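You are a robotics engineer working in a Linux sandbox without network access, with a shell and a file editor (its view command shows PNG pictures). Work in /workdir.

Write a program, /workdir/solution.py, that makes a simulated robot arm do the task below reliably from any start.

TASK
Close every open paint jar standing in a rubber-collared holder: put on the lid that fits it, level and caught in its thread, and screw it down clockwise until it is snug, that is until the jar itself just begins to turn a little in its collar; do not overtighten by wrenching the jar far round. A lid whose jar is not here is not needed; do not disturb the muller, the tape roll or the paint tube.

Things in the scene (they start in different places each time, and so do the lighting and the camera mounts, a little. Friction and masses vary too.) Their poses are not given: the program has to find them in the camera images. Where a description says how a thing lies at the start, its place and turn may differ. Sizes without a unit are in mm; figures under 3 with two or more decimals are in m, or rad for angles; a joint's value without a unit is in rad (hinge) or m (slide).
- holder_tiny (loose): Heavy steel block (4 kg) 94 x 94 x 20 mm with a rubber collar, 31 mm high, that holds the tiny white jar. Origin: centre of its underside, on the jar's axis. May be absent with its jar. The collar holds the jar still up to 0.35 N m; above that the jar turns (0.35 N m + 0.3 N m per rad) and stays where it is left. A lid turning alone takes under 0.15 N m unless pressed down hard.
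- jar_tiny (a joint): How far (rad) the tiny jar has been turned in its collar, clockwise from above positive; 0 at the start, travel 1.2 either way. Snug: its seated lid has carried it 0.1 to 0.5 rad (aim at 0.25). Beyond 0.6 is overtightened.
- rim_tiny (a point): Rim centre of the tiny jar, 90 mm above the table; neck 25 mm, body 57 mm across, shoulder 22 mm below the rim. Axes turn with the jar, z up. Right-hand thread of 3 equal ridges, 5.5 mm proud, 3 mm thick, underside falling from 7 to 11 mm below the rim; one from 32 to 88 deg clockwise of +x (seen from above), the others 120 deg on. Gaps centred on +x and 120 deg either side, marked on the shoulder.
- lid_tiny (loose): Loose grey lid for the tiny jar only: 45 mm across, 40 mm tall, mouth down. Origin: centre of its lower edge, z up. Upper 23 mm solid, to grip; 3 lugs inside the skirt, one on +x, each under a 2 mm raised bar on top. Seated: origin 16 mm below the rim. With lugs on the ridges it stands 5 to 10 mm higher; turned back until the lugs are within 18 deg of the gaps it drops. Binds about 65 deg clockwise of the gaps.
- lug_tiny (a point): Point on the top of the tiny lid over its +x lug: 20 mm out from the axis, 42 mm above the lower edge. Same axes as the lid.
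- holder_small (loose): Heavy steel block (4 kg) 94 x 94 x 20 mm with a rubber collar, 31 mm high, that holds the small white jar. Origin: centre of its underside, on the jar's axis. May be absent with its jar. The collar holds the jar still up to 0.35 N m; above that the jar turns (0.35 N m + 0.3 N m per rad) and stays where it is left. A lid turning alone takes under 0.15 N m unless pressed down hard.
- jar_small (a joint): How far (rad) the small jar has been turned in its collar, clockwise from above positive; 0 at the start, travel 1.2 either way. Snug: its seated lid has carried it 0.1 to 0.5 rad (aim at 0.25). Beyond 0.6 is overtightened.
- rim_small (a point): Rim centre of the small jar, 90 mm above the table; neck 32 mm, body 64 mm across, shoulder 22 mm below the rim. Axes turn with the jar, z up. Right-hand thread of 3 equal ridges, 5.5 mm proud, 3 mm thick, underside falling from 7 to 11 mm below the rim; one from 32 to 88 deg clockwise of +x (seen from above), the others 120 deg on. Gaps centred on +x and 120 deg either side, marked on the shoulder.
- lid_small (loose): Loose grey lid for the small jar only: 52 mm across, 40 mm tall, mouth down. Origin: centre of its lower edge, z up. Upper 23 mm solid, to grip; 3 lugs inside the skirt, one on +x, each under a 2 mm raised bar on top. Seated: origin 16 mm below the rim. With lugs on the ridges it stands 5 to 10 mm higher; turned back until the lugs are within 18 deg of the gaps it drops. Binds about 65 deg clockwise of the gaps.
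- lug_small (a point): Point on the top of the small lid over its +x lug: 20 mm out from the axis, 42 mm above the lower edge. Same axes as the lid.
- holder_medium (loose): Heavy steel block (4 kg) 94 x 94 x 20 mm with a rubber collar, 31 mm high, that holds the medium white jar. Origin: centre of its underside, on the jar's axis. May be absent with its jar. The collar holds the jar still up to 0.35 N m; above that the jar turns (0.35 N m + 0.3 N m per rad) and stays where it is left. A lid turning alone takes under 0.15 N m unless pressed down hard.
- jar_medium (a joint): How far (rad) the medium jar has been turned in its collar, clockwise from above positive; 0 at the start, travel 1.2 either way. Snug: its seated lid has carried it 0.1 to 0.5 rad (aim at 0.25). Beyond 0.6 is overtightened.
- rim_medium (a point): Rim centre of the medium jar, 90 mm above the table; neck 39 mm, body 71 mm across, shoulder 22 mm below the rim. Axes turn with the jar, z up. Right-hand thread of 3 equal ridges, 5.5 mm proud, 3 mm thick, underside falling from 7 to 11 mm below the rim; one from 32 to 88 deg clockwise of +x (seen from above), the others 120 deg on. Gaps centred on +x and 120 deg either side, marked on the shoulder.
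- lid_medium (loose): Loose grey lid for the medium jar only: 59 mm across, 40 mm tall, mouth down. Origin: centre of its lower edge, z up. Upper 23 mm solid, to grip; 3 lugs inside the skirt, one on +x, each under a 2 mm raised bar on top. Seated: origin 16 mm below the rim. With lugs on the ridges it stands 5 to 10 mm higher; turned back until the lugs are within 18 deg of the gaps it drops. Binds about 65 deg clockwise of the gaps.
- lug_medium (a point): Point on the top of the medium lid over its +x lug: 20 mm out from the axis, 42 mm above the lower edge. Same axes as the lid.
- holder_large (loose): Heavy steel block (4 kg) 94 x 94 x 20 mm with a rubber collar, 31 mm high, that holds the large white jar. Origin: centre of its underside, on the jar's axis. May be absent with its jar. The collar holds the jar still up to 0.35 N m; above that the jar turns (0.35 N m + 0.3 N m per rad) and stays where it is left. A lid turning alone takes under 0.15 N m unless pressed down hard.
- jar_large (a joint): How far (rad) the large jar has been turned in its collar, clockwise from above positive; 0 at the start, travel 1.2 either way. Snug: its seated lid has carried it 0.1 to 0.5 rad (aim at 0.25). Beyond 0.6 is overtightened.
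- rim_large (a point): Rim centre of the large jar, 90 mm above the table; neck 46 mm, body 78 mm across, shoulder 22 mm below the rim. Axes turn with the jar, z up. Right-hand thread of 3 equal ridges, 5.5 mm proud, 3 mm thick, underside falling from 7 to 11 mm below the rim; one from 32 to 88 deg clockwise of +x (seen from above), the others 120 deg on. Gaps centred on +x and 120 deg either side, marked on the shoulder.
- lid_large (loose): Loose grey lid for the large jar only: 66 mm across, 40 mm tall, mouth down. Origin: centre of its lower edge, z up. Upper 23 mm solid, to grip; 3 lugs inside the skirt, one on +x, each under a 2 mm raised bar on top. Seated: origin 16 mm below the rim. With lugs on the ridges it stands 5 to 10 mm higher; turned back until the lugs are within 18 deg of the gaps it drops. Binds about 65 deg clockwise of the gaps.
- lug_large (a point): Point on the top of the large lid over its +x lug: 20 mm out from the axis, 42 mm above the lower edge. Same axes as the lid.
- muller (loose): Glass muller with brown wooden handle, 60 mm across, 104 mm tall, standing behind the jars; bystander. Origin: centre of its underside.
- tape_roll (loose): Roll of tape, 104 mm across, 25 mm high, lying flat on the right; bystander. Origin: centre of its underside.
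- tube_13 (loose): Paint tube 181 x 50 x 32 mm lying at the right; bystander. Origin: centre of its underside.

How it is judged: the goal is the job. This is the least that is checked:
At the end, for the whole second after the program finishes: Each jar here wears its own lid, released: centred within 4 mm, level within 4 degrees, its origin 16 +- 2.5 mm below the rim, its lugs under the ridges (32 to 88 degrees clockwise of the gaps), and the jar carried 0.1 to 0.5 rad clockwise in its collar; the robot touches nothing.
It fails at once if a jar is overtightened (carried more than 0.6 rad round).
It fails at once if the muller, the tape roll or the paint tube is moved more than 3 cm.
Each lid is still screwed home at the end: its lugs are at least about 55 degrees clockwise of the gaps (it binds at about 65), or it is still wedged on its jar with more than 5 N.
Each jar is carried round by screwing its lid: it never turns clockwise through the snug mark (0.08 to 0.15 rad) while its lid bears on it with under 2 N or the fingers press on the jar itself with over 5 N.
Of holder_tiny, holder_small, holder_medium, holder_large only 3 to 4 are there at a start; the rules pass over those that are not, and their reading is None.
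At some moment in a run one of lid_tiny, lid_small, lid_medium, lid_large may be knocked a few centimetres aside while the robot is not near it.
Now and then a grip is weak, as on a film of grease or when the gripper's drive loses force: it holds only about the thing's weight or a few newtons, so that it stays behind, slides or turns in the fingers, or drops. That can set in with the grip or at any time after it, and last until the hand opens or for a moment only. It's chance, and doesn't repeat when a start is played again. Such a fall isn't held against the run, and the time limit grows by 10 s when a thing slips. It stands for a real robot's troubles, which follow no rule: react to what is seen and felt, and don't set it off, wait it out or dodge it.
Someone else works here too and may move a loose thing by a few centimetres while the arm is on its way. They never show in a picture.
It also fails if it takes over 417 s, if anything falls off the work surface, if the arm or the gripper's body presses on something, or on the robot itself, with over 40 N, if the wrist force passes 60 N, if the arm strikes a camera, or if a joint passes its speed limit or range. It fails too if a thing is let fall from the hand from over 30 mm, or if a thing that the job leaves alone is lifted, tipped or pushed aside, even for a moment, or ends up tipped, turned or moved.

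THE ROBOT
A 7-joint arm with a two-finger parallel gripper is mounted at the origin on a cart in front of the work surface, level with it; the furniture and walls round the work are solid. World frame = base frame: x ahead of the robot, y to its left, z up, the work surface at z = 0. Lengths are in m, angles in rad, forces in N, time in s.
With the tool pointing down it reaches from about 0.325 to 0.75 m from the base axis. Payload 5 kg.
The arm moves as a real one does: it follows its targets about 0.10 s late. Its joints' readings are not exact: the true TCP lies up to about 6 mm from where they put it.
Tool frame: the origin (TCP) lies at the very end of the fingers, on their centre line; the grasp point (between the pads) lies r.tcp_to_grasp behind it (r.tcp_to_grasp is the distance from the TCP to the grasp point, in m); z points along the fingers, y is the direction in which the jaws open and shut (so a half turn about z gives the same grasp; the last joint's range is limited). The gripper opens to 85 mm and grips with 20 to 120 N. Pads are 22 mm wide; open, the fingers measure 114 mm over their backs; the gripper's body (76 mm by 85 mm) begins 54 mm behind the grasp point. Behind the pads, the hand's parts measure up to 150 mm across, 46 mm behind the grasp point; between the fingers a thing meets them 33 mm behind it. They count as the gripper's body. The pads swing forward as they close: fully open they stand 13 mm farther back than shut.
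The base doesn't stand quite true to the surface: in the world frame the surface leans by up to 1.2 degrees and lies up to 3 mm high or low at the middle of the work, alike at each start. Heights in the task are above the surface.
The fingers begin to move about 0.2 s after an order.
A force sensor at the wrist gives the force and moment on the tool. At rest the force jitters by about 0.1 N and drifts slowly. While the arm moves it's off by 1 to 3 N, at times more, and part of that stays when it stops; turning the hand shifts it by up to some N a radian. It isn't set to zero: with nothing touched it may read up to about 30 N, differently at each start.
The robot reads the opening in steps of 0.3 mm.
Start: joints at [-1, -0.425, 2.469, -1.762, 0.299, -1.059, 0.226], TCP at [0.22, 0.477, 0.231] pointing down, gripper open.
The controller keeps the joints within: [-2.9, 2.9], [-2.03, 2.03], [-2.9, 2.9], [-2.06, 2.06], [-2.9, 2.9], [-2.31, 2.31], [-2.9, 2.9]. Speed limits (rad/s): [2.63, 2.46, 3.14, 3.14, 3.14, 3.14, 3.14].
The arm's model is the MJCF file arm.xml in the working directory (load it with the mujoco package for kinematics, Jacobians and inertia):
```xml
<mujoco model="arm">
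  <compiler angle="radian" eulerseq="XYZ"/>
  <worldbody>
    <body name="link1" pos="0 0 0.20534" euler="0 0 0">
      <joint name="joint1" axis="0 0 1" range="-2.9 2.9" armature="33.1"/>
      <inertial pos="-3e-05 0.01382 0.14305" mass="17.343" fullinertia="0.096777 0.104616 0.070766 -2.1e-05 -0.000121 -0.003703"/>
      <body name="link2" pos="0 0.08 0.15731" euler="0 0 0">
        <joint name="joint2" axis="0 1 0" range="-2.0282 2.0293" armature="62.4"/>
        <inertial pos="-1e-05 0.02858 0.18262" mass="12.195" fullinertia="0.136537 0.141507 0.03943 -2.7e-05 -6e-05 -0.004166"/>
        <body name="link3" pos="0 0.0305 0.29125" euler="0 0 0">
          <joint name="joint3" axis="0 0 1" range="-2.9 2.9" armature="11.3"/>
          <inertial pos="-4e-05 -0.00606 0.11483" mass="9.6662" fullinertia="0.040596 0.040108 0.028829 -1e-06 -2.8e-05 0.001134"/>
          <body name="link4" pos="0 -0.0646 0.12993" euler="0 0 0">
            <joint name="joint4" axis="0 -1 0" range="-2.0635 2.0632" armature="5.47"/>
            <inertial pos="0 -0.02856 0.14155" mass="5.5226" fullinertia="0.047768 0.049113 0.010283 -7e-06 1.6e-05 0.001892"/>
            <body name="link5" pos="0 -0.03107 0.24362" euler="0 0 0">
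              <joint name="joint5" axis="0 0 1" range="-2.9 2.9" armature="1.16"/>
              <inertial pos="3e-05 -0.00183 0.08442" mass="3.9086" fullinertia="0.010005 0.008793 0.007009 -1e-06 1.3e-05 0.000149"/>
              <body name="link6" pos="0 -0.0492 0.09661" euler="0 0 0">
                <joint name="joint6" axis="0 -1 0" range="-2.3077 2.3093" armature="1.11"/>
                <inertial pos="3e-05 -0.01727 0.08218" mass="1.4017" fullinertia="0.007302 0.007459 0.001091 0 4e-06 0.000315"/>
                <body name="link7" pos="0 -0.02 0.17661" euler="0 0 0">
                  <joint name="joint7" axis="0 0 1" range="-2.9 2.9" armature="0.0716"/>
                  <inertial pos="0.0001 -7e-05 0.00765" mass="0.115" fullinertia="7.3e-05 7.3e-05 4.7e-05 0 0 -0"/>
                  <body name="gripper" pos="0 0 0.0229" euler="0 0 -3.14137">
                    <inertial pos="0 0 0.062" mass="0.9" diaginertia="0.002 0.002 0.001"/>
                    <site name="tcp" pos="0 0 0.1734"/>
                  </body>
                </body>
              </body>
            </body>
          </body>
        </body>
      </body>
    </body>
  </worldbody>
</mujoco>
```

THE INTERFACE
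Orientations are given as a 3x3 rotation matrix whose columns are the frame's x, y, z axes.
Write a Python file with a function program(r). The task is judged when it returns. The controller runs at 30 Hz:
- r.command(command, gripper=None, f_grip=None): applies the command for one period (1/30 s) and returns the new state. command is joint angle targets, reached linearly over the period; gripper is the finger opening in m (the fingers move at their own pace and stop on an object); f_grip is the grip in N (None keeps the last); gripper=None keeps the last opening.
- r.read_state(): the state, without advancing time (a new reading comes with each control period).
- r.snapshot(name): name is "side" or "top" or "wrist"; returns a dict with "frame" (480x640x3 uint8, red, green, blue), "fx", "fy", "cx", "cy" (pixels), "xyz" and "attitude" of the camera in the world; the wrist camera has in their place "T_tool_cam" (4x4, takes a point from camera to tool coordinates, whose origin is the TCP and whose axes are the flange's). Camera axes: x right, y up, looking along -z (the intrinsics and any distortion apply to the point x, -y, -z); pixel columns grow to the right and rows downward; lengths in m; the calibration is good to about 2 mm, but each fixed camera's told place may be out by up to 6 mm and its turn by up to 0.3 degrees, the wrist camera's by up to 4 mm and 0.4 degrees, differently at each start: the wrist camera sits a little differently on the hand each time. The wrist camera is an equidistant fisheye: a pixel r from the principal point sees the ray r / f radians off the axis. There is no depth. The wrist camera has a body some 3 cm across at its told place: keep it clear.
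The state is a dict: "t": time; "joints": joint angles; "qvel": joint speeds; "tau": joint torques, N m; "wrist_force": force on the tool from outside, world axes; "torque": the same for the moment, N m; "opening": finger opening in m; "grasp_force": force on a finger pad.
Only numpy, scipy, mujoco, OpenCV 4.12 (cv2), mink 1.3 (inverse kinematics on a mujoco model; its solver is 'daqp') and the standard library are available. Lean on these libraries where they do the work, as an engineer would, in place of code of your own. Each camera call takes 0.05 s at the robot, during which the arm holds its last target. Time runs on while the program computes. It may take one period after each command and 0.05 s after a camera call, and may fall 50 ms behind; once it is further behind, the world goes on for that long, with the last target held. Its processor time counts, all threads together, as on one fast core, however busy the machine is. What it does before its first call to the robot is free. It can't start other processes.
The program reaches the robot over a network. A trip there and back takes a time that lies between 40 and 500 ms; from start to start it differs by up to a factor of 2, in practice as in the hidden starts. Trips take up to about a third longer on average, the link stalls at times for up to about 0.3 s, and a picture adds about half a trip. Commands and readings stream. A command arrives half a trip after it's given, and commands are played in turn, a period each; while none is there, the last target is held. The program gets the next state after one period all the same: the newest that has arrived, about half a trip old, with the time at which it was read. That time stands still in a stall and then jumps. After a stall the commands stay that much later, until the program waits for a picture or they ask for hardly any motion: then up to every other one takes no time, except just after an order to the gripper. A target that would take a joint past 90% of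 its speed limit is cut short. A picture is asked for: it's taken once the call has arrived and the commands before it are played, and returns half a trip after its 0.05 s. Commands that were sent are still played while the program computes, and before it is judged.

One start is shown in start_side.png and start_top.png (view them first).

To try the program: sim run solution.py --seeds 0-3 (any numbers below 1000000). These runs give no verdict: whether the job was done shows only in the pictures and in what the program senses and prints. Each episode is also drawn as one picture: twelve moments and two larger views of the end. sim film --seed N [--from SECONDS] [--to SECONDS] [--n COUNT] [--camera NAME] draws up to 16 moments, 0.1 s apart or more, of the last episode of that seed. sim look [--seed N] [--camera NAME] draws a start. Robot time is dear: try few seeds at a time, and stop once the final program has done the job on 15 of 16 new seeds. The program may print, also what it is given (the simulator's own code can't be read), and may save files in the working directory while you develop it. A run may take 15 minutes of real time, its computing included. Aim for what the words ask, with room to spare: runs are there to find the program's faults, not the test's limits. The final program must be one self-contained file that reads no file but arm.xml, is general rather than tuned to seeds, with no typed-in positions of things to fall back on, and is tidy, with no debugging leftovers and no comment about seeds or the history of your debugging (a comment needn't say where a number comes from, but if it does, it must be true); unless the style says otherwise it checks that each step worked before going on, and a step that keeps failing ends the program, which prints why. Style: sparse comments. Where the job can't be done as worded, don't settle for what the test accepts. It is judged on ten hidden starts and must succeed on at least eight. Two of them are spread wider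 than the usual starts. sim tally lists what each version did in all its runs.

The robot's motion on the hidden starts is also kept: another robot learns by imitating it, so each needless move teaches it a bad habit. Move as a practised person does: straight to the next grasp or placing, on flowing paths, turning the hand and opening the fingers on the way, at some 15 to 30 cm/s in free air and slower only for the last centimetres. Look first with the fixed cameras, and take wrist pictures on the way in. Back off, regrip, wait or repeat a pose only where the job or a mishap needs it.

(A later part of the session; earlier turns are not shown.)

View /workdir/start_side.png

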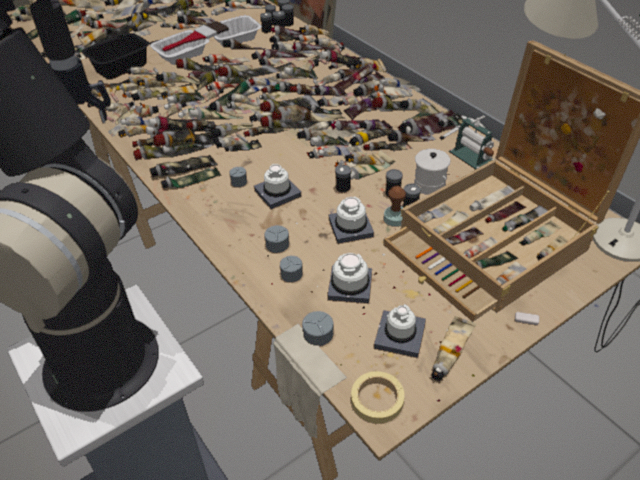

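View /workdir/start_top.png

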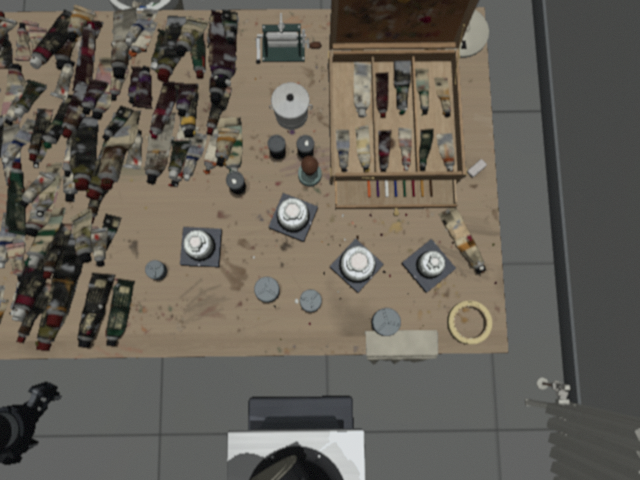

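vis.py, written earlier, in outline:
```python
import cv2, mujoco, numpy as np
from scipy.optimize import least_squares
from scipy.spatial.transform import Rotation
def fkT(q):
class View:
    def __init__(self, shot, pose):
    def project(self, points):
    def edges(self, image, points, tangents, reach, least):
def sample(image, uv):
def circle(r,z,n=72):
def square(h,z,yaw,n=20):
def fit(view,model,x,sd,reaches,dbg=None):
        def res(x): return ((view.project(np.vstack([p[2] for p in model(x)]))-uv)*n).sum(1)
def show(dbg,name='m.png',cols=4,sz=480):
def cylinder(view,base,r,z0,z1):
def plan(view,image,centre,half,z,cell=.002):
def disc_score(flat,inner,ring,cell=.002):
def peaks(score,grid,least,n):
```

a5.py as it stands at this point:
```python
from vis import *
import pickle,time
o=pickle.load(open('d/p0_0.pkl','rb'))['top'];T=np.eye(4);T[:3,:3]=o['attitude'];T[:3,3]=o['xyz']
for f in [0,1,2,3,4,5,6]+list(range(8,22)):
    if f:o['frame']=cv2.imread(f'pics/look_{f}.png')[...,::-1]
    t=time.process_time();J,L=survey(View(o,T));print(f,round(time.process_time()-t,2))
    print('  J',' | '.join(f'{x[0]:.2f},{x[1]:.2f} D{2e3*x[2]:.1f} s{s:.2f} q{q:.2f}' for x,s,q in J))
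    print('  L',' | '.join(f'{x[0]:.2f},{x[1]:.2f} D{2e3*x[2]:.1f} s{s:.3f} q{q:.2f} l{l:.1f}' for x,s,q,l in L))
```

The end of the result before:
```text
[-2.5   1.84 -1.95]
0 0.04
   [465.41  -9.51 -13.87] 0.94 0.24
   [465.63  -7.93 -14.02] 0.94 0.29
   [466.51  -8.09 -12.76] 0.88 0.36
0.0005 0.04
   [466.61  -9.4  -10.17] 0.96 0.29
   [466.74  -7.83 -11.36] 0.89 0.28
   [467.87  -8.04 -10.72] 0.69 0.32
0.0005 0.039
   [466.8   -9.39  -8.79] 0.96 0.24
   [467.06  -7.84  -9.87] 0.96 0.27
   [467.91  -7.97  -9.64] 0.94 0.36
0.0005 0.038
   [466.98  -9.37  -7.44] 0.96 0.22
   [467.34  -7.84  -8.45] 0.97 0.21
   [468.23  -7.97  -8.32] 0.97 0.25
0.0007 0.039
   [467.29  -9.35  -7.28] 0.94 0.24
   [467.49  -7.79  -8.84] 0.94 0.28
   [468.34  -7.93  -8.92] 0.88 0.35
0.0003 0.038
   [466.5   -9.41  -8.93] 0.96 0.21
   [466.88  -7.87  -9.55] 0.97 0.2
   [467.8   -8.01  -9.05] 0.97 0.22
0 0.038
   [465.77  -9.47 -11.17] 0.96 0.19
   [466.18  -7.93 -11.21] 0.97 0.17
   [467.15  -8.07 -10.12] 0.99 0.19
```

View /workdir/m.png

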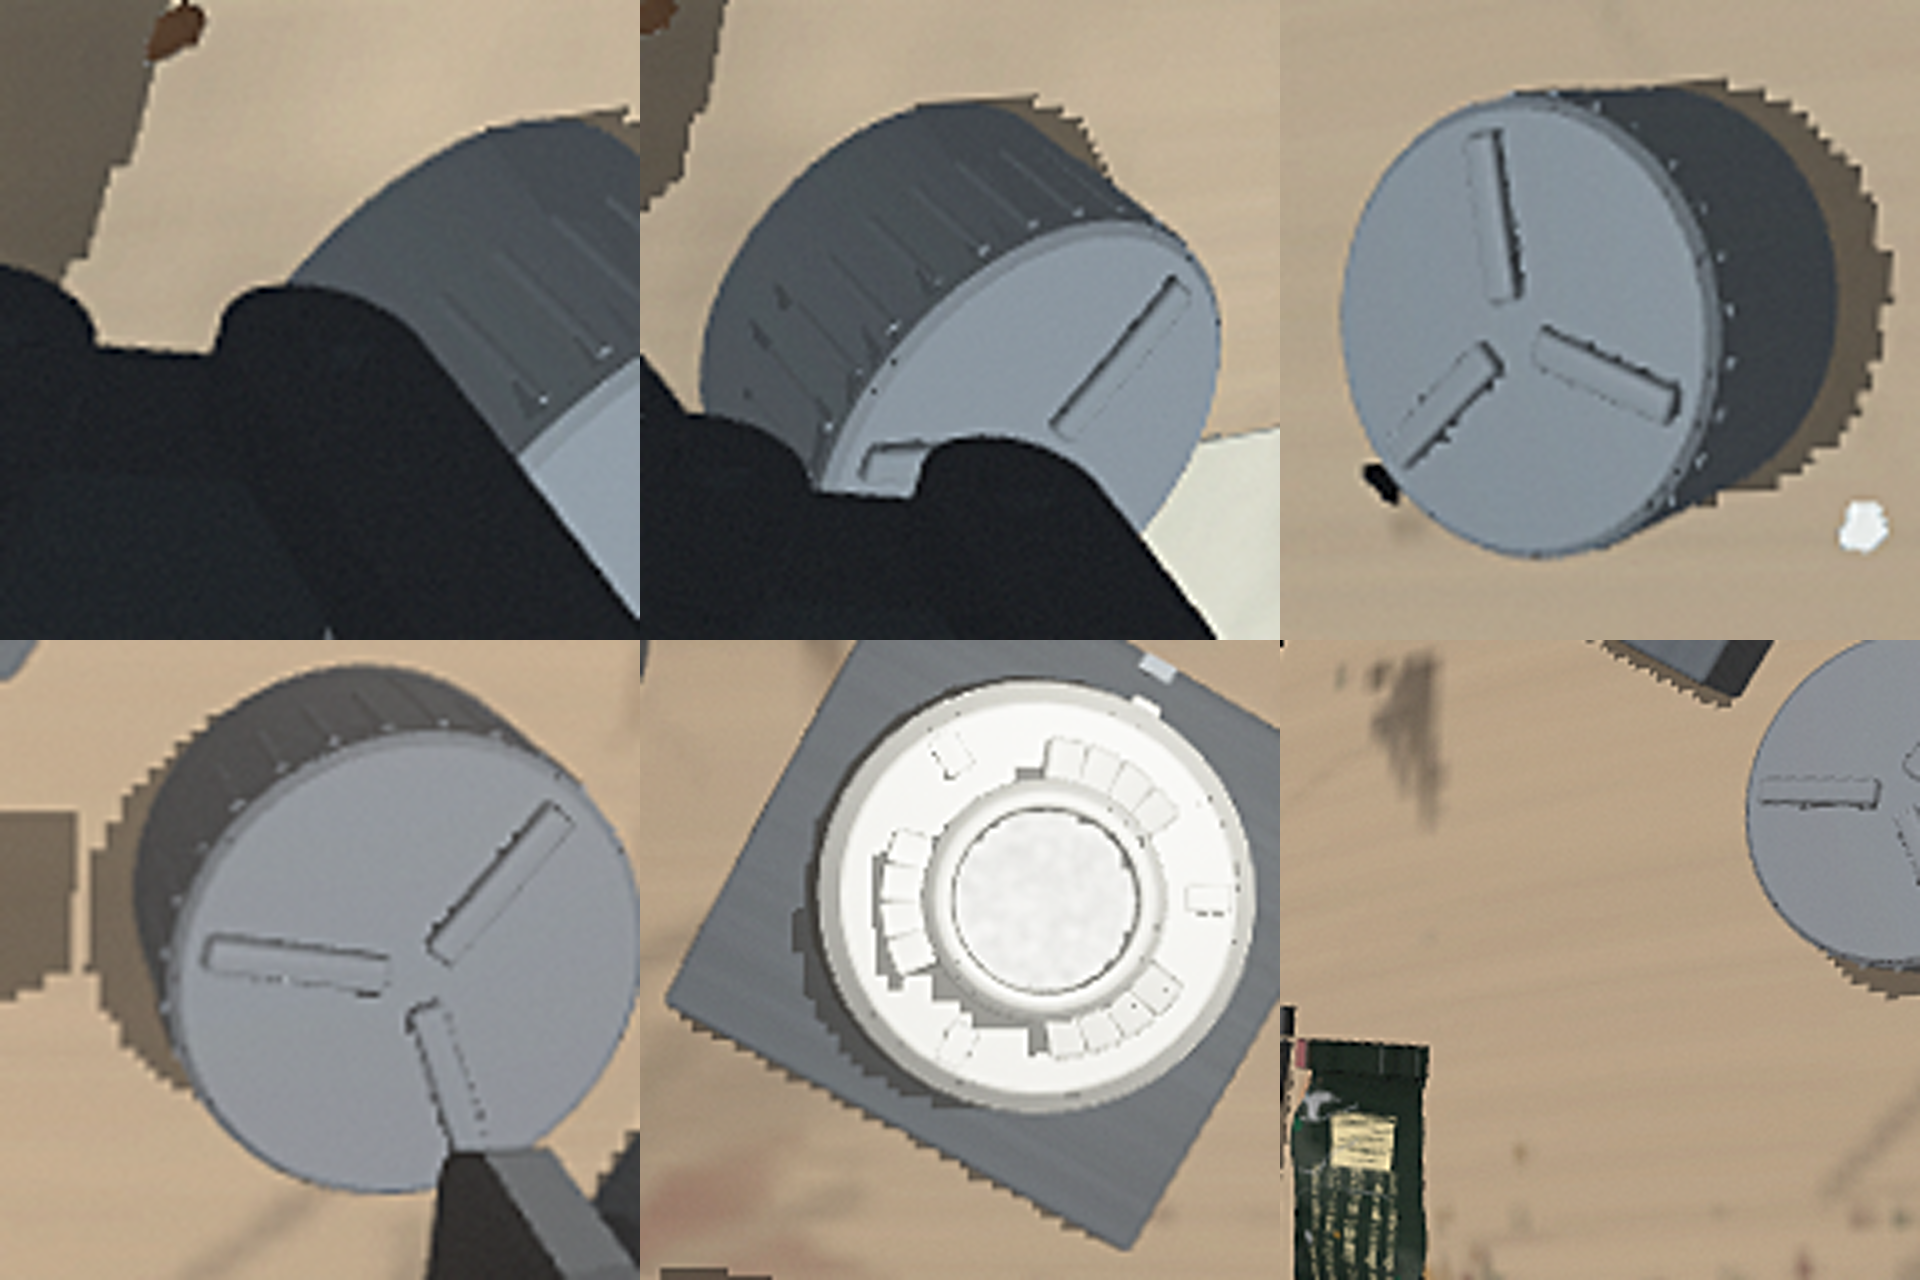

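```bash
cd /workdir; cat > solution.py <<'E'
"""Screw the matching lid onto every open paint jar.

Positions are in the surface frame (z = 0 on the table); a hand pose is (x, y, z, yaw).
"""
from dataclasses import dataclass

import cv2
import mink
import mujoco
import numpy as np
from scipy.optimize import least_squares, linear_sum_assignment
from scipy.spatial.transform import Rotation

DT = 1 / 30
THIRD = 2 * np.pi / 3
NAMES = ("tiny", "small", "medium", "large")
NECK_R = np.array([0.025, 0.032, 0.039, 0.046]) / 2
LID_R = NECK_R + 0.010
BODY_R = NECK_R + 0.016
RIM_Z = 0.090
SEAT_Z = RIM_Z - 0.016

# The surface's lean and height in the base frame, measured with the wrist camera.
SURFACE = np.eye(4)
SURFACE[:3, :3] = Rotation.from_rotvec([-0.007, -0.017, 0]).as_matrix()
SURFACE[2, 3] = -0.0114
TO_SURFACE = np.linalg.inv(SURFACE)


class Failed(Exception):
    """A step that did not work."""


def wrap(angle, period=2 * np.pi):
    return (angle + period / 2) % period - period / 2


def heading(angle):
    return np.stack([np.cos(angle), np.sin(angle), 0 * angle], -1)


def hand_axes(yaw):
    return np.column_stack([heading(yaw), heading(yaw - np.pi / 2), [0, 0, -1]])


# ---------------------------------------------------------------- pictures

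def sample(image, uv):
    return cv2.remap(image, uv.astype(np.float32), None, cv2.INTER_LINEAR, borderMode=cv2.BORDER_REPLICATE)


class View:
    """A picture and its camera pose. `cool` is blueness against the wood, which shadows leave alone."""

    def __init__(self, shot, pose):
        self.shot, self.pose = shot, pose
        self.fisheye = "T_tool_cam" in shot
        self.rgb = shot["frame"].astype(np.float32)
        log = np.log(cv2.GaussianBlur(self.rgb, (0, 0), 0.7) + 4)
        cool = log[..., 2] - log[..., 0]
        wood = (cool < -0.12) & (cool > -0.5)
        wood[0, 0] = True
        self.cool = cool - np.median(cool[wood][::9])
        self.light = log[..., 1] - float(np.percentile(log[..., 1][wood][::9], 75))

    def project(self, points):
        c = (points - self.pose[:3, 3]) @ self.pose[:3, :3] * [1, -1, -1]
        r = np.hypot(c[..., 0], c[..., 1]) + 1e-12
        k = np.arctan2(r, c[..., 2]) / r if self.fisheye else 1 / c[..., 2]
        s = self.shot
        return c[..., :2] * k[..., None] * [s["fx"], s["fy"]] + [s["cx"], s["cy"]]

    def plan(self, image, centre, half, z):
        """The image resampled on a level 2 mm grid, and that grid."""
        x, y = np.meshgrid(*(np.arange(c - h, c + h, 0.002) for c, h in zip(centre, half)), indexing="ij")
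        grid = np.stack([x, y, np.full_like(x, z)], -1)
        return sample(image, self.project(grid)), grid

    def creases(self):
        """Strength of thin dark lines."""
        log = np.log(cv2.GaussianBlur(self.rgb.mean(2), (0, 0), 0.6) + 4)
        lines = np.minimum(cv2.morphologyEx(log, cv2.MORPH_BLACKHAT, np.ones((3, 3))), 0.03)
        return cv2.GaussianBlur(lines, (0, 0), 0.7)

    def edges(self, image, least, points, tangents, reach):
        """Where the image falls most steeply across an anticlockwise outline, within `reach` pixels."""
        uv = self.project(points)
        t = self.project(points + 1e-4 * tangents) - uv
        normal = np.c_[-t[:, 1], t[:, 0]] / np.linalg.norm(t, axis=1, keepdims=True)
        along = np.arange(-reach - 2, reach + 2.1, 0.5)
        profile = sample(image, uv[:, None] + along[:, None] * normal[:, None])
        step = cv2.filter2D(profile, -1, np.array([[1, 1, 1, 0, 0, 0, -1, -1, -1]]) / 3)[:, 4:-4]
        uv = uv + along[4 + step.argmax(1), None] * normal
        good = (step.max(1) > least) & ((uv > 3) & (uv < [636, 476])).all(1)
        if not self.fisheye:
            return uv, normal, good
        rgb = sample(self.rgb, uv[:, None] + np.arange(-3, 3.1, 0.5)[:, None] * normal[:, None])
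        inner, outer = rgb[:, :2].mean(1), rgb[:, -2:].mean(1)
        contrast = ((inner - outer) ** 2).sum(1) + 1e-6
        share = ((rgb[:, 2:-2] - outer[:, None]) * (inner - outer)[:, None]).sum(2) / contrast[:, None]
        shift = 0.5 * share.sum(1) - 2.25
        return uv + shift[:, None] * normal, normal, good & (contrast > 60) & (abs(shift) < 1.8)

    def fit(self, model, guess, spread, reaches):
        """Fit outlines, model(x) -> [(image, least step, points, tangents)]; gives x and the share matched."""
        x = guess = np.array(guess, float)
        for reach in reaches:
            uv, normal, good = map(np.concatenate, zip(*(self.edges(*part, reach) for part in model(x))))

            def misses(x):
                return ((self.project(np.vstack([part[2] for part in model(x)])) - uv) * normal).sum(1)

            x = least_squares(lambda x: np.r_[misses(x)[good], (x - guess) / spread], x, loss="cauchy",
                              f_scale=reach / 6, x_scale=spread, max_nfev=8).x
        return x, np.mean(good & (abs(misses(x)) < 0.8))


RING = heading(np.linspace(0, 2 * np.pi, 72, endpoint=False))
RING_TANGENT = np.cross([0, 0, 1], RING)


def cylinder(view, base, radius, z0, z1, axes=np.eye(3)):
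    """Outline of a cylinder seen from above: the near side shows its foot, the far side its top."""
    near = RING @ ((view.pose[:3, 3] - base) @ axes) > radius
    points = radius * RING + np.where(near, z0, z1)[:, None] * [0, 0, 1]
    return base + points @ axes.T, RING_TANGENT @ axes.T


def lid_outline(view, base, radius, axes=np.eye(3)):
    return (view.cool, 0.05, *cylinder(view, base, radius, 0, 0.038, axes))


def jar_outline(view, base, radius):
    return (view.light, 0.2, *cylinder(view, base, radius, 0.035, 0.0605))


def square(base, turn, half=0.047):
    out = heading(turn + np.repeat(np.arange(4), 20) * np.pi / 2)
    along = np.c_[-out[:, 1], out[:, 0], out[:, 2]]
    return base + [0, 0, 0.020] + half * out + np.tile(np.linspace(-0.042, 0.042, 20), 4)[:, None] * along, along


def square_turn(view, base):
    """Turn of the holder's square under a jar, and how well it stands out."""
    turns = np.radians(np.arange(0, 90, 3))
    inner, outer = (view.project(np.array([square(base, t, h)[0] for t in turns])) for h in (0.043, 0.051))
    score = (sample(view.cool, inner) - sample(view.cool, outer)).mean(1)
    return turns[score.argmax()], score.max()


def disc_score(flat, inner, ring_in, ring_out):
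    r = 0.002 * np.hypot(*np.mgrid[-25:26, -25:26])
    disc, ring = r < inner, (r > ring_in) & (r < ring_out)
    return cv2.filter2D(flat, -1, disc / disc.sum() - ring / ring.sum(), borderType=cv2.BORDER_REPLICATE)


def peaks(score, grid, least, count):
    found = []
    while len(found) < count and score.max() > least:
        found.append(grid.reshape(-1, 3)[score.argmax()] * [1, 1, 0])
        score = np.where(np.linalg.norm(grid[..., :2] - found[-1][:2], axis=-1) < 0.04, -1, score)
    return found


def lid_spots(view, centre, half, count):
    flat, grid = view.plan(np.clip(view.cool, 0.1, 0.33), centre, half, 0.025)
    score = np.max([disc_score(flat, r - 0.002, r + 0.006, r + 0.013) for r in LID_R], 0)
    return peaks(score, grid, 0.09, count)


@dataclass(eq=False)
class Thing:
    place: np.ndarray
    radius: float
    sure: bool = False
    size: int = -1
    done: bool = False


def survey(view):
    """Open jars and loose lids in the top picture."""
    centre, half = (0.54, 0), (0.26, 0.56)
    flat, grid = view.plan(np.clip(view.light, -0.5, 0.5), centre, half, 0.06)
    jars, lids = [], []
    for spot in peaks(disc_score(flat, 0.026, 0.040, 0.047), grid, 0.3, 6):
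        x, matched = view.fit(lambda x: [jar_outline(view, np.r_[x[:2], 0], x[2])],
                              np.r_[spot[:2], 0.034], np.full(3, 0.02), (5, 3, 3))
        place = np.r_[x[:2], 0]
        if matched > 0.5 and square_turn(view, place)[1] > 0.15:
            jars.append(Thing(place, x[2]))
    for spot in lid_spots(view, centre, half, 10):
        on_jar = any(np.linalg.norm(spot - jar.place) < 0.06 for jar in jars)
        shade = view.plan(view.light, spot, (0.01, 0.01), 0.04)[0].mean()
        if len(lids) < 4 and np.linalg.norm(spot) < 0.72 and not on_jar and shade > -0.6:
            x, _ = view.fit(lambda x: [lid_outline(view, np.r_[x[:2], 0], x[2])],
                            np.r_[spot[:2], 0.028], np.full(3, 0.02), (5, 3, 3))
            lids.append(Thing(np.r_[x[:2], 0], x[2]))
    return jars[:4], lids


def wrist_mount(shot):
    """The wrist camera's pose on the hand, shifted so that the open pads appear where they are."""
    view = View(shot, shot["T_tool_cam"])
    sides = [([0.011, 0.0445, -0.046], [0.011, 0.0445, -0.017]),
             ([0.008, 0.0427, -0.013], [-0.008, 0.0427, -0.013]),
             ([-0.011, 0.0427, -0.017], [-0.011, 0.0427, -0.039])]
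    points = np.vstack([np.linspace(a, b, 12) for a, b in sides])
    tangents = np.repeat([np.subtract(b, a) for a, b in sides], 12, 0)
    points, tangents = np.r_[points, points * [1, -1, 1]], np.r_[tangents, tangents * [-1, 1, -1]]
    dark = -view.light
    shift, matched = view.fit(lambda x: [(dark, 0.3, points + x, 40 * tangents)],
                              np.zeros(3), np.full(3, 0.01), (16, 6, 2, 2))
    if matched < 0.6:
        raise Failed("the finger pads were not found in the wrist picture")
    mount = shot["T_tool_cam"].copy()
    mount[:3, 3] -= shift
    return mount


def crease_score(view, points, turns, base, axes=np.eye(3)):
    """How well a threefold pattern of lines matches the picture at each turn."""
    angles = (turns[:, None] + THIRD * np.arange(3)).ravel()
    turned = points @ Rotation.from_euler("z", angles).as_matrix().transpose(0, 2, 1)
    return sample(view.creases(), view.project(base + turned @ axes.T)).reshape(len(turns), -1).mean(1)


def lug_turn(view, base, size, axes=np.eye(3)):
    bar = np.vstack([np.linspace([0.007, y, 0.041], [LID_R[size] - 0.005, y, 0.041], 24) for y in (-0.0025, 0.0025)])
    turns = np.radians(np.arange(120))
    return turns[crease_score(view, bar, turns, base, axes).argmax()]


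def gap_scores(view, base, size, turns):
    neck, body = NECK_R[size], BODY_R[size]
    joints = [np.linspace(neck + 0.0015, neck + 0.005, 6)[:, None] * heading(-a) + [0, 0, 0.0885 - 0.0041 * a]
              for a in np.radians([32, 46, 60, 74, 88])]
    arc = np.radians(np.linspace(34, 86, 24))
    crest = (neck + 0.0055) * heading(-arc) + (0.0885 - 0.0041 * arc)[:, None] * [0, 0, 1]
    mark = [np.linspace([body - 0.009, y, 0.069], [body - 0.004, y, 0.069], 8) for y in (-0.0018, 0.0018)]
    return crease_score(view, np.vstack(joints + [crest] + mark), turns, base)
E
cat > a9.py <<'E'
from solution import *
import pickle,glob,time
from vis import fkT
np.set_printoptions(precision=1,suppress=True,linewidth=200)
def topview(o):
    T=np.eye(4);T[:3,:3]=o['attitude'];T[:3,3]=o['xyz'];return View(o,TO_SURFACE@T)
for f in sorted(glob.glob('d/p2*')):
    o,P,L=pickle.load(open(f,'rb'));t=time.process_time();J,Ls=survey(topview(o));print(time.process_time()-t,np.sort([2e3*j.radius for j in J]),np.sort([2e3*j.radius for j in Ls]))
    C=wrist_mount(P[4][0])
    for k,(a,s,q,tag) in enumerate(P):
        v=View(a,TO_SURFACE@fkT(s['joints'])@C);p=np.r_[tag[2][:2],0]
        if tag[0]=='jar':
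            n=abs(BODY_R-.002-tag[2][2]).argmin()
            x,g=v.fit(lambda x:[jar_outline(v,x,BODY_R[n])],p,np.full(3,.02),(25,8,2,2))
            y,g2=v.fit(lambda x:[(v.cool,.15,*square(x[:3],x[3]))],np.r_[x,square_turn(v,x)[0]],np.r_[.02,.02,.02,.3],(8,3,2,2))
            sc=gap_scores(v,x,n,y[3]+np.arange(4)*np.pi/2);T=np.radians(np.arange(120));al=gap_scores(v,x,n,T)
            print(' jar',n,x*1e3,(y[:3]-x)*1e3,sc*1e3,np.degrees(wrap(T[al.argmax()]-y[3]-sc.argmax()*np.pi/2,THIRD)).round(1))
        else:
            p=min(lid_spots(v,p,(.1,.1),3),key=lambda s:np.linalg.norm(s-p))
            x,g=v.fit(lambda x:[lid_outline(v,np.r_[x[:2],0],x[2])],np.r_[p[:2],.028],np.full(3,.02),(20,8,2));n=abs(LID_R-x[2]).argmin();r=x[2]
            x,g=v.fit(lambda x:[lid_outline(v,x,LID_R[n])],np.r_[x[:2],0],np.full(3,.02),(6,2,2))
            bar = np.vstack([np.linspace([0.007, y, 0.041], [LID_R[n] - 0.005, y, 0.041], 24) for y in (-0.0025, 0.0025)]);sc=crease_score(v,bar,np.radians(np.arange(120)),x);i=sc.argmax()
            print(' lid',n,round(r*2e3,1),x*1e3,round(g,2),i,np.array([sc.max(),np.roll(sc,-i)[8:-8].max(),np.median(sc)])*1e3)
for f in list(range(1,7))+list(range(8,22)):
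    o['frame']=cv2.imread(f'pics/look_{f}.png')[...,::-1];J,Ls=survey(topview(o));print(f,np.sort([2e3*j.radius for j in J]),np.sort([2e3*j.radius for j in Ls]))
E
python a9.py
```

```text
0.3189960569999999 [56.5 62.4 69.4] [43.9 50.2 56.8 63.6]
 jar 0 [644.4 307.1  -1.6] [0.  0.2 1.7] [ 4.3  8.2 14.8  8. ] 0.2
 jar 1 [495.4 138.3  -1.6] [-0.   0.4  1.7] [ 7.3 16.2  7.4  3.6] -0.1
 jar 1 [494.7 138.3  -1.5] [0.  0.4 1.8] [ 7.1 15.   7.   3.9] -0.1
 jar 1 [494.5 137.7  -1.5] [0.1 0.1 0.6] [ 7.1 14.4  7.3  4.2] -0.2
 jar 2 [597.1  -0.   -1.4] [0.  0.3 1.2] [ 7.1  4.5  6.8 14.9] -0.1
 lid 1 52.1 [ 523.3 -266.4    0.3] 0.75 88 [18.8  6.5  4.9]
 lid 0 44.8 [ 402.3 -192.2   -1. ] 0.81 70 [19.6  7.3  4.7]
 lid 3 66.2 [545.7 239.6   0.6] 0.82 82 [20.8  5.9  4.3]
 lid 2 59.1 [398.7 248.1   0.2] 0.75 29 [19.3  6.2  4.1]
0.26662511899999997 [55.3 68.6 76.3] [42.8 51.5 58.1 65.3]
 jar 3 [625.7 339.9   0. ] [ 0.2 -0.2 -0.3] [4.2 8.2 3.6 2.6] -0.2
 jar 0 [677.9  52.4  -1.8] [ 0.4 -0.5  1.6] [2.6 4.9 9.7 4.8] -1.1
 jar 0 [677.2  52.   -2.2] [ 0.5 -0.3  1.3] [4.6 6.  9.8 7.1] -0.0
 jar 0 [677.2  51.6  -2. ] [ 0.  -0.4 -0.1] [ 3.   5.8 11.4  5.5] -0.1
 jar 2 [ 474.4 -286.1   -0.4] [ 0.1 -0.2 -1. ] [ 4.   6.  11.   5.5] -0.1
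 lid 1 51.7 [ 444.4 -167.8   -1.3] 0.76 22 [16.4  6.2  4.6]
 lid 3 65.9 [536.2  -6.5  -0.4] 0.83 15 [16.4  6.   4.5]
 lid 2 59.0 [396.4 207.8  -0. ] 0.97 112 [17.2  5.7  4.7]
 lid 0 44.9 [476.9 347.5  -0.4] 0.99 74 [15.3  6.   4.3]
0.39052442900000006 [57.8 63.4 70.3 76.7] [43.5 51.1 58.5 65.9]
 jar 0 [650.6 305.1  -0.5] [ 0.3 -0.3  0.1] [14.8  8.5  5.4  7.7] -0.6
 jar 2 [619.7 102.5  -0.5] [ 0.2 -0.1  0.2] [15.9  7.3  3.9  7.4] -0.4
 jar 2 [620.5 101.6  -0.4] [ 0.3 -0.2  0. ] [13.7  7.6  4.6  7.6] -0.3
 jar 2 [620.5 102.2  -2. ] [0.5 0.1 0.7] [13.6  7.7  4.4  7. ] -0.4
 jar 1 [596.  -46.5  -0.4] [ 0.2 -0.2  0. ] [ 7.6  5.1  7.4 14.2] -0.2
 jar 3 [ 522.  -233.6   -0.7] [ 0.3 -0.2  0.4] [ 8.6  4.5  6.4 15.1] -0.4
 lid 3 66.0 [ 415.1 -167.4   -0. ] 0.82 75 [18.2  6.6  4.2]
 lid 2 59.4 [453.5   3.6   1.8] 0.88 24 [17.1  6.8  4.8]
 lid 0 44.6 [530.2 176.8  -1.6] 0.86 88 [19.9  7.8  5.2]
 lid 1 52.3 [367.2 239.4   1.6] 0.76 74 [18.2  7.9  4.7]
0.31537562200000036 [54.5 61.2 68.1 75.2] [43.9 49.2 57.4 63.8]
 jar 0 [629.4 329.9  -4.2] [-0.2  0.1  4.3] [ 4.4  8.  16.7  8.9] -0.6
 jar 2 [559.8 164.6  -0.8] [ 0.2 -0.1  1.1] [17.6  8.2  4.1  7.9] 0.3
 jar 2 [559.1 164.4  -1.6] [-0.1  0.1  1.3] [19.1  9.   3.6  8.6] 0.2
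 jar 2 [558.9 163.8  -1.7] [-0.2 -0.1  1. ] [17.1  7.5  3.6  8.1] 0.2
 jar 3 [510.2 -96.8  -0.6] [-0.2 -0.1  0. ] [ 3.4  7.4 19.   7.9] -0.0
 jar 1 [ 566.2 -285.7   -2.5] [-0.1  0.1  1.9] [ 4.1  8.  17.7  9.1] -0.7
 lid 0 43.6 [ 423.1 -165.9   -7.4] 0.86 51 [23.   7.6  4.7]
 lid 2 59.5 [490.6   8.3   1.9] 0.88 59 [18.6  7.3  5.2]
 lid 3 66.4 [375.8 215.8   1.2] 0.78 64 [19.3  7.1  5. ]
 lid 1 52.3 [471.3 238.    1.4] 0.86 46 [19.4  7.3  5.6]
1 [56.5 62.3 69.2] [43.3 49.8 56.6 63.2]
2 [56.4 62.  68.6 75. ] [42.3 49.5 57.2 64.2]
3 [54.2 67.4 74.9] [41.9 50.2 57.  63.5]
4 [54.6 61.1 68.  75.2] [43.8 49.1 57.3 63.9]
5 [53.7 60.8 67.1] [41.6 48.7 55.1 63.9]
6 [53.4 59.8 67.  72.5] [43.1 47.8 56.  62.9]
8 [55.3 62.6 69.2] [43.7 50.1 56.3 63.1]
9 [55.3 61.8 68.2 75.1] [43.1 48.8 56.6 65.1]
10 [55.4 62.  74.7] [42.6 48.  58.3 63.9]
11 [61.  67.7 75. ] [42.4 48.2 56.5 63.1]
12 [57.9 64.1 70.7 77.3] [43.  49.1 57.5 63.7]
13 [54.1 60.9 67.2 74.1] [42.3 47.9 54.1 62.4]
14 [55.6 62.2 75.6] [43.2 50.5 56.4 63.9]
15 [56.9 63.9 76.6] [43.7 49.1 57.3 65.9]
16 [51.8 60.5 68.3 74.2] [43.  48.4 55.  62.7]
17 [54.6 68.  74.4] [42.1 50.5 54.9 63.3]
18 [55.4 67.9 75.6] [43.7 48.9 54.7 64.5]
19 [54.9 61.3 67.9 74.4] [41.4 49.4 56.  63.8]
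20 [59.9 65.4 73.3] [43.4 46.1 55.4 62.1]
21 [57.2 63.8 76.4] [43.2 50.3 56.6 61.4]
```

```bash
cd /workdir; sed -i 's/jars.append(Thing(place, x\[2\]))/jars.append(Thing(place, x[2] + 0.0008))/; s/lids.append(Thing(np.r_\[x\[:2\], 0\], x\[2\]))/lids.append(Thing(np.r_[x[:2], 0], x[2] + 0.0008))/' solution.py; cp solution.py part1.py; cat > part2.py <<'E'


def find_lid(view, near):
    """Foot, radius and lug turn of the lid standing nearest to a place."""
    for spot in sorted(lid_spots(view, near, (0.1, 0.1), 4), key=lambda s: np.linalg.norm(s - near)):
        x, matched = view.fit(lambda x: [lid_outline(view, np.r_[x[:2], 0], x[2])],
                              np.r_[spot[:2], 0.028], np.full(3, 0.02), (24, 8, 2, 2))
        if matched > 0.5 and abs(LID_R - x[2]).min() < 0.002:
            return np.r_[x[:2], 0], x[2]
    raise Failed("no lid standing where it was expected")


def find_jar(view, near):
    """Foot, body radius and gap turn of the open jar near a place."""
    flat, grid = view.plan(np.clip(view.light, -1.3, -0.2), near, (0.11, 0.11), 0.06)
    score = np.max([disc_score(flat, r - 0.002, r + 0.001, r + 0.006) for r in BODY_R], 0)
    for spot in peaks(score, grid, 0.1, 3):
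        x, _ = view.fit(lambda x: [jar_outline(view, np.r_[x[:2], 0], x[2])],
                        np.r_[spot[:2], 0.034], np.full(3, 0.02), (16, 6, 2))
        size, base = abs(BODY_R - x[2]).argmin(), np.r_[x[:2], 0]
        base, round_ = view.fit(lambda x: [jar_outline(view, x, BODY_R[size])], base, np.full(3, 0.01), (3, 2))
        holder, straight = view.fit(lambda x: [(view.cool, 0.15, *square(x[:3], x[3]))],
                                    np.r_[base, square_turn(view, base)[0]], np.r_[0.01, 0.01, 0.01, 0.2], (8, 3, 2))
        if round_ > 0.5 and straight > 0.35:
            turns = holder[3] + np.arange(4) * np.pi / 2
            base[2] = (base[2] + holder[2]) / 2
            return base, BODY_R[size], turns[gap_scores(view, base, size, turns).argmax()]
    raise Failed("no open jar where it was expected")


def find_held_lid(view, hand, size, depth):
    """The held lid's foot in hand axes, its pitch about the jaws' axis, and its lug turn."""
    axes = hand[:3, :3] * [1, -1, -1]

    def place(x):
        return hand[:3, 3] + hand[:3, :3] @ x[:3], axes @ Rotation.from_rotvec([0, x[3], 0]).as_matrix()

    def model(x):
        base, turned = place(x)
        return [lid_outline(view, base, LID_R[size], turned)]

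    x, matched = view.fit(model, [0, 0, depth, 0], np.r_[0.005, 0.001, 0.005, 0.002], (20, 8, 3, 2, 2))
    return x, matched, lug_turn(view, place(x)[0], size, place(x)[1])


# ---------------------------------------------------------------- motion

def ease(s):
    s = np.clip(s, 0, 1)
    return s ** 3 * (10 - 15 * s + 6 * s * s)


def duration(move):
    return max(0.45 + np.linalg.norm(move[:3]) / 0.24, 0.45 + abs(move[3]) / 1.6)


class Arm:
    def __init__(self, r):
        self.r = r
        self.model = mujoco.MjModel.from_xml_path("arm.xml")
        self.data = mujoco.MjData(self.model)
        self.config = mink.Configuration(self.model)
        self.reach = mink.FrameTask("tcp", "site", position_cost=1, orientation_cost=1)
        self.elbow_up = mink.PostureTask(self.model, [0, 0, 0.003, 0, 0, 0, 0])
        self.elbow_up.set_target(np.zeros(7))
        self.model.jnt_range[:] *= 0.99
        self.limits = [mink.ConfigurationLimit(self.model)]
        self.state = r.read_state()
        self.joints = self.state["joints"]
        self.pose = None

    def hand(self):
        """The hand's frame as the joints last read it."""
        self.data.qpos[:] = self.state["joints"]
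        mujoco.mj_kinematics(self.model, self.data)
        frame = np.eye(4)
        frame[:3, :3], frame[:3, 3] = self.data.site_xmat[0].reshape(3, 3), self.data.site_xpos[0]
        return TO_SURFACE @ frame

    def reached(self):
        hand = self.hand()
        return np.r_[hand[:3, 3], self.pose[3] + wrap(np.arctan2(hand[1, 0], hand[0, 0]) - self.pose[3])]

    def solve(self, pose, start, rounds):
        frame = np.eye(4)
        frame[:3, :3], frame[:3, 3] = hand_axes(pose[3]), pose[:3]
        self.reach.set_target(mink.SE3.from_matrix(SURFACE @ frame))
        self.config.update(start)
        for _ in range(rounds):
            velocity = mink.solve_ik(self.config, [self.reach, self.elbow_up], 1, "daqp", 1e-4, limits=self.limits)
            self.config.integrate_inplace(velocity, 1)
        return self.config.q.copy()

    def send(self, joints, opening=None, grip=None):
        self.joints = joints
        self.state = self.r.command(joints, opening, grip)

    def step(self, pose, opening=None, grip=None):
        self.pose = np.array(pose)
        self.send(self.solve(pose, self.joints, 2), opening, grip)

    def hold(self, seconds, until=lambda: False):
        for _ in range(round(seconds / DT)):
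            if until():
                return True
            self.send(self.joints)
        return until()

    def unfold(self, pose):
        """From the folded start to an elbow-up posture, which no straight hand path leads to."""
        azimuth = np.arctan2(pose[1], pose[0])
        start, goal = self.joints, self.solve(pose, np.r_[azimuth, 0.5, 0, -1.6, 0, -1, azimuth - pose[3]], 25)
        count = int(abs(goal - start).max() / DT)
        for k in range(1, count + 1):
            self.send(start + (goal - start) * ease(k / count))
        self.pose = np.array(pose)

    def glide(self, legs, opening=None, grip=None):
        """Play overlapping smooth moves, each (displacement, start time, duration)."""
        start = self.pose
        for t in np.arange(DT, max(t0 + span for _, t0, span in legs) + DT, DT):
            self.step(start + sum(np.multiply(move, ease((t - t0) / span)) for move, t0, span in legs), opening, grip)

    def move(self, pose, opening=None, grip=None):
        self.glide([(pose - self.pose, 0, duration(pose - self.pose))], opening, grip)

    def hop(self, pose, height, opening=None, grip=None):
        """Up to a height, across and down, with rounded corners."""
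        up, down = np.r_[0, 0, height - self.pose[2], 0], np.r_[0, 0, pose[2] - height, 0]
        across = pose - self.pose - up - down
        t1 = 0.5 * duration(up)
        t2 = t1 + duration(across) - 0.5 * duration(down)
        legs = [(up, 0, duration(up)), (across, t1, duration(across)), (down, t2, duration(down))]
        self.glide([leg for leg in legs if leg[0].any()], opening, grip)

    def picture(self):
        shot = self.r.snapshot("wrist")
        self.state = self.r.read_state()
        return shot
E
cat part1.py part2.py > solution.py
cat > p3.py <<'E'
exec(open('solution.py').read())
import pickle,os
np.set_printoptions(precision=2,suppress=True,linewidth=200)
def program(r):
    arm=Arm(r);log=[];pics=[];tag=['']
    send=arm.send
    def s2(*a):
        send(*a)
        if arm.pose is not None: log.append((tag[0],arm.pose.copy(),arm.reached(),arm.state))
    arm.send=s2
    o=r.snapshot('top');T=np.eye(4);T[:3,:3]=o['attitude'];T[:3,3]=o['xyz']
    J,L=survey(View(o,TO_SURFACE@T));sh=arm.picture();C=wrist_mount(sh)
    def look():
        arm.hold(.6);sh=arm.picture();pics.append((sh,arm.hand()@C,arm.hand()));return View(sh,arm.hand()@C)
    F=lambda:arm.state['wrist_force']
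    try:
      for jar in sorted(J,key=lambda j:j.radius)[::len(J)-1]:
        n=abs(BODY_R-jar.radius).argmin();lid=sorted(L,key=lambda l:l.radius)[n]
        p=np.r_[lid.place[:2],.085,0]
        if arm.pose is None: arm.unfold(p+[0,0,.05,0]);arm.move(p)
        else: arm.hop(p,.14)
        base,rad=find_lid(look(),lid.place);back=.057-np.sqrt(.057**2-(LID_R[n]-.0055)**2)
        print('lid',n,base*1e3,rad*2e3)
        arm.move(np.r_[base[:2],.015-back,0],2*LID_R[n]+.018,20);tag[0]=f'close{n}';arm.hold(.3);arm.step(arm.pose,0.,20);arm.hold(1.2);tag[0]=''
        print('opening',arm.state['opening'],arm.state['grasp_force'])
        arm.hop(np.r_[jar.place[:2]-[.067,0],.145,0],.145)
        v=look();jb,jr,gap=find_jar(v,jar.place);x,g,lug=find_held_lid(v,arm.hand(),n,.015-back)
        print('jar',jb*1e3,jr*2e3,'held',x*1e3,g,'exp depth',15-back*1e3,np.degrees([gap,lug]))
        yaw=wrap(gap-lug,THIRD)
        at=lambda z,y,dx=0,dy=0:np.r_[jb+[0,0,z]-hand_axes(y)@(x[:3]-[dx,dy,0]),y]
        arm.move(at(RIM_Z+.025,yaw));arm.move(at(RIM_Z+.003,yaw));arm.hold(.6);f0=F().copy()
        tag[0]=f'down{n}';z=RIM_Z+.003
        while z>SEAT_Z+.003 and np.linalg.norm(F()-f0)<4: z-=.006*DT;arm.step(at(z,yaw))
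        print('down to',z,F()-f0);arm.hold(.5)
        if z>SEAT_Z+.004: return
        for d in ([1,0],[-1,0],[0,1],[0,-1]):
            tag[0]=f'lat{n}{d}';f0=F().copy();e=0
            while e<.005 and np.linalg.norm(F()-f0)<2: e+=.0012*DT;arm.step(at(z,yaw,*(e*np.array(d))))
            e1=(hand_axes(yaw).T@(arm.reached()-at(z,yaw))[:3]);arm.hold(.5);print('lat',d,e1*1e3,round(e*1e3,2),hand_axes(yaw).T@(F()-f0));arm.move(at(z,yaw));arm.hold(.4)
        tag[0]=f'seat{n}';f0=F().copy()
        while z>SEAT_Z-.004 and np.linalg.norm(F()-f0)<3: z-=.002*DT;arm.step(at(z,yaw))
        zc=z+arm.reached()[2]-arm.pose[2];arm.hold(.6);print('seat',zc,z,F()-f0)
        arm.move(at(zc+.0002,yaw),None,40);arm.hold(.6);print(F()-f0)
        tag[0]=f'turn{n}';t0=arm.state['torque'][2];a=0
        while a<1.6 and abs(arm.state['torque'][2]-t0)<.42 and np.linalg.norm(F()-f0)<30: a+=.3*DT;arm.step(at(zc+.0002,yaw-a))
        arm.hold(.7);print('turned',np.degrees(a));tag[0]='open';arm.step(arm.pose,.085);arm.hold(.8)
        tag[0]='';arm.hop(np.r_[jb[:2]-[.067,0],.145,0],.145);look()
    finally:
        pickle.dump((log,pics),open(f'd/p3_{len(os.listdir("d"))}.pkl','wb'))
E
sim run p3.py --seeds 0-1; ls d
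```

```text
seed 0: ran (85.41 s, 0.32 s of it while the program computed)
  peaks (forces smoothed over 0.04 s; joint_speed as a share of its limit): {'wrist_N': 20.71, 'joint_speed': 0.62}; upsets: ['lid_tiny knocked at 52.8 s']
  printed:
    lid 0 [476.17 227.15   0.  ] 44.93062901058675
    opening 0.044685 18.704000171273947
    jar [ 540.78 -194.72   -0.91] 57.0 held [ 0.22 -0.05 12.53 -0.02] 0.7083333333333334 exp depth 12.405882034941772 [128.72  13.  ]
    down to 0.07699999999999954 [-0.22 -0.31 -0.75]
    lat [1, 0] [2.43 0.   0.03] 3.04 [-4.69  0.16  0.3 ]
    lat [-1, 0] [-2.03 -0.03 -0.02] 2.64 [ 5.39 -0.62  2.64]
    lat [0, 1] [ 0.03  2.16 -0.  ] 2.72 [ 0.42 -6.49 -1.47]
    lat [0, -1] [-0.01 -2.24 -0.03] 2.84 [-0.34  6.52  0.44]
    seat 0.07462914811258621 0.07379999999999923 [-2.53  3.46 14.96]
    [-2.17  3.23 11.75]
    turned 83.65183808910025
    lid 3 [ 408.44 -165.16    0.  ] 65.79025729027413
    opening 0.065538 20.634162050118903
    jar [549.01 125.71  -1.02] 78.0 held [0.88 0.03 7.57 0.  ] 0.4722222222222222 exp depth 7.927447361145951 [333.46  85.  ]
    down to 0.07699999999999954 [ 0.2  -0.3   0.48]
    lat [1, 0] [2.43 0.05 0.04] 3.12 [-5.55 -0.52 -0.52]
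    lat [-1, 0] [-1.98  0.1  -0.05] 2.56 [5.93 1.66 2.6 ]
    lat [0, 1] [ 0.11  2.78 -0.11] 3.36 [ 1.05 -6.56 -0.75]
    lat [0, -1] [-0.03 -1.47 -0.  ] 2.16 [0.41 6.81 0.05]
    seat 0.07460227866727523 0.07379999999999923 [-4.16 -0.72 16.22]
    [-4.12 -0.64 13.61]
    turned 81.93296470370778
seed 1: stopped at 11.57 s: the program stopped with an error, or used up its computing time (11.57 s, 0.12 s of it while the program computed)
  peaks (forces smoothed over 0.04 s; joint_speed as a share of its limit): {'wrist_N': 15.42, 'joint_speed': 0.6}
  printed:
    Traceback (most recent call last):
      File "/workdir/p3.py", line 27, in program
        v=look();jb,jr,gap=find_jar(v,jar.place);x,g,lug=find_held_lid(v,arm.hand(),n,.015-back)
                           ~~~~~~~~^^^^^^^^^^^^^
      File "<string>", line 268, in find_jar
    program.Failed: no open jar where it was expected
    lid 0 [ 402.42 -191.76    0.  ] 44.699267678917934
    opening 0.044685 18.663384513929486
seed 0 drawn, picture: /workdir/pics/film_8_0.png
seed 1 drawn, picture: /workdir/pics/film_8_1.png
2 run
p0_0.pkl
p1.pkl
p2_0_56553.pkl
p2_1_56553.pkl
p2_2_56553.pkl
p2_3_56553.pkl
p3_6.pkl
p3_7.pkl
```

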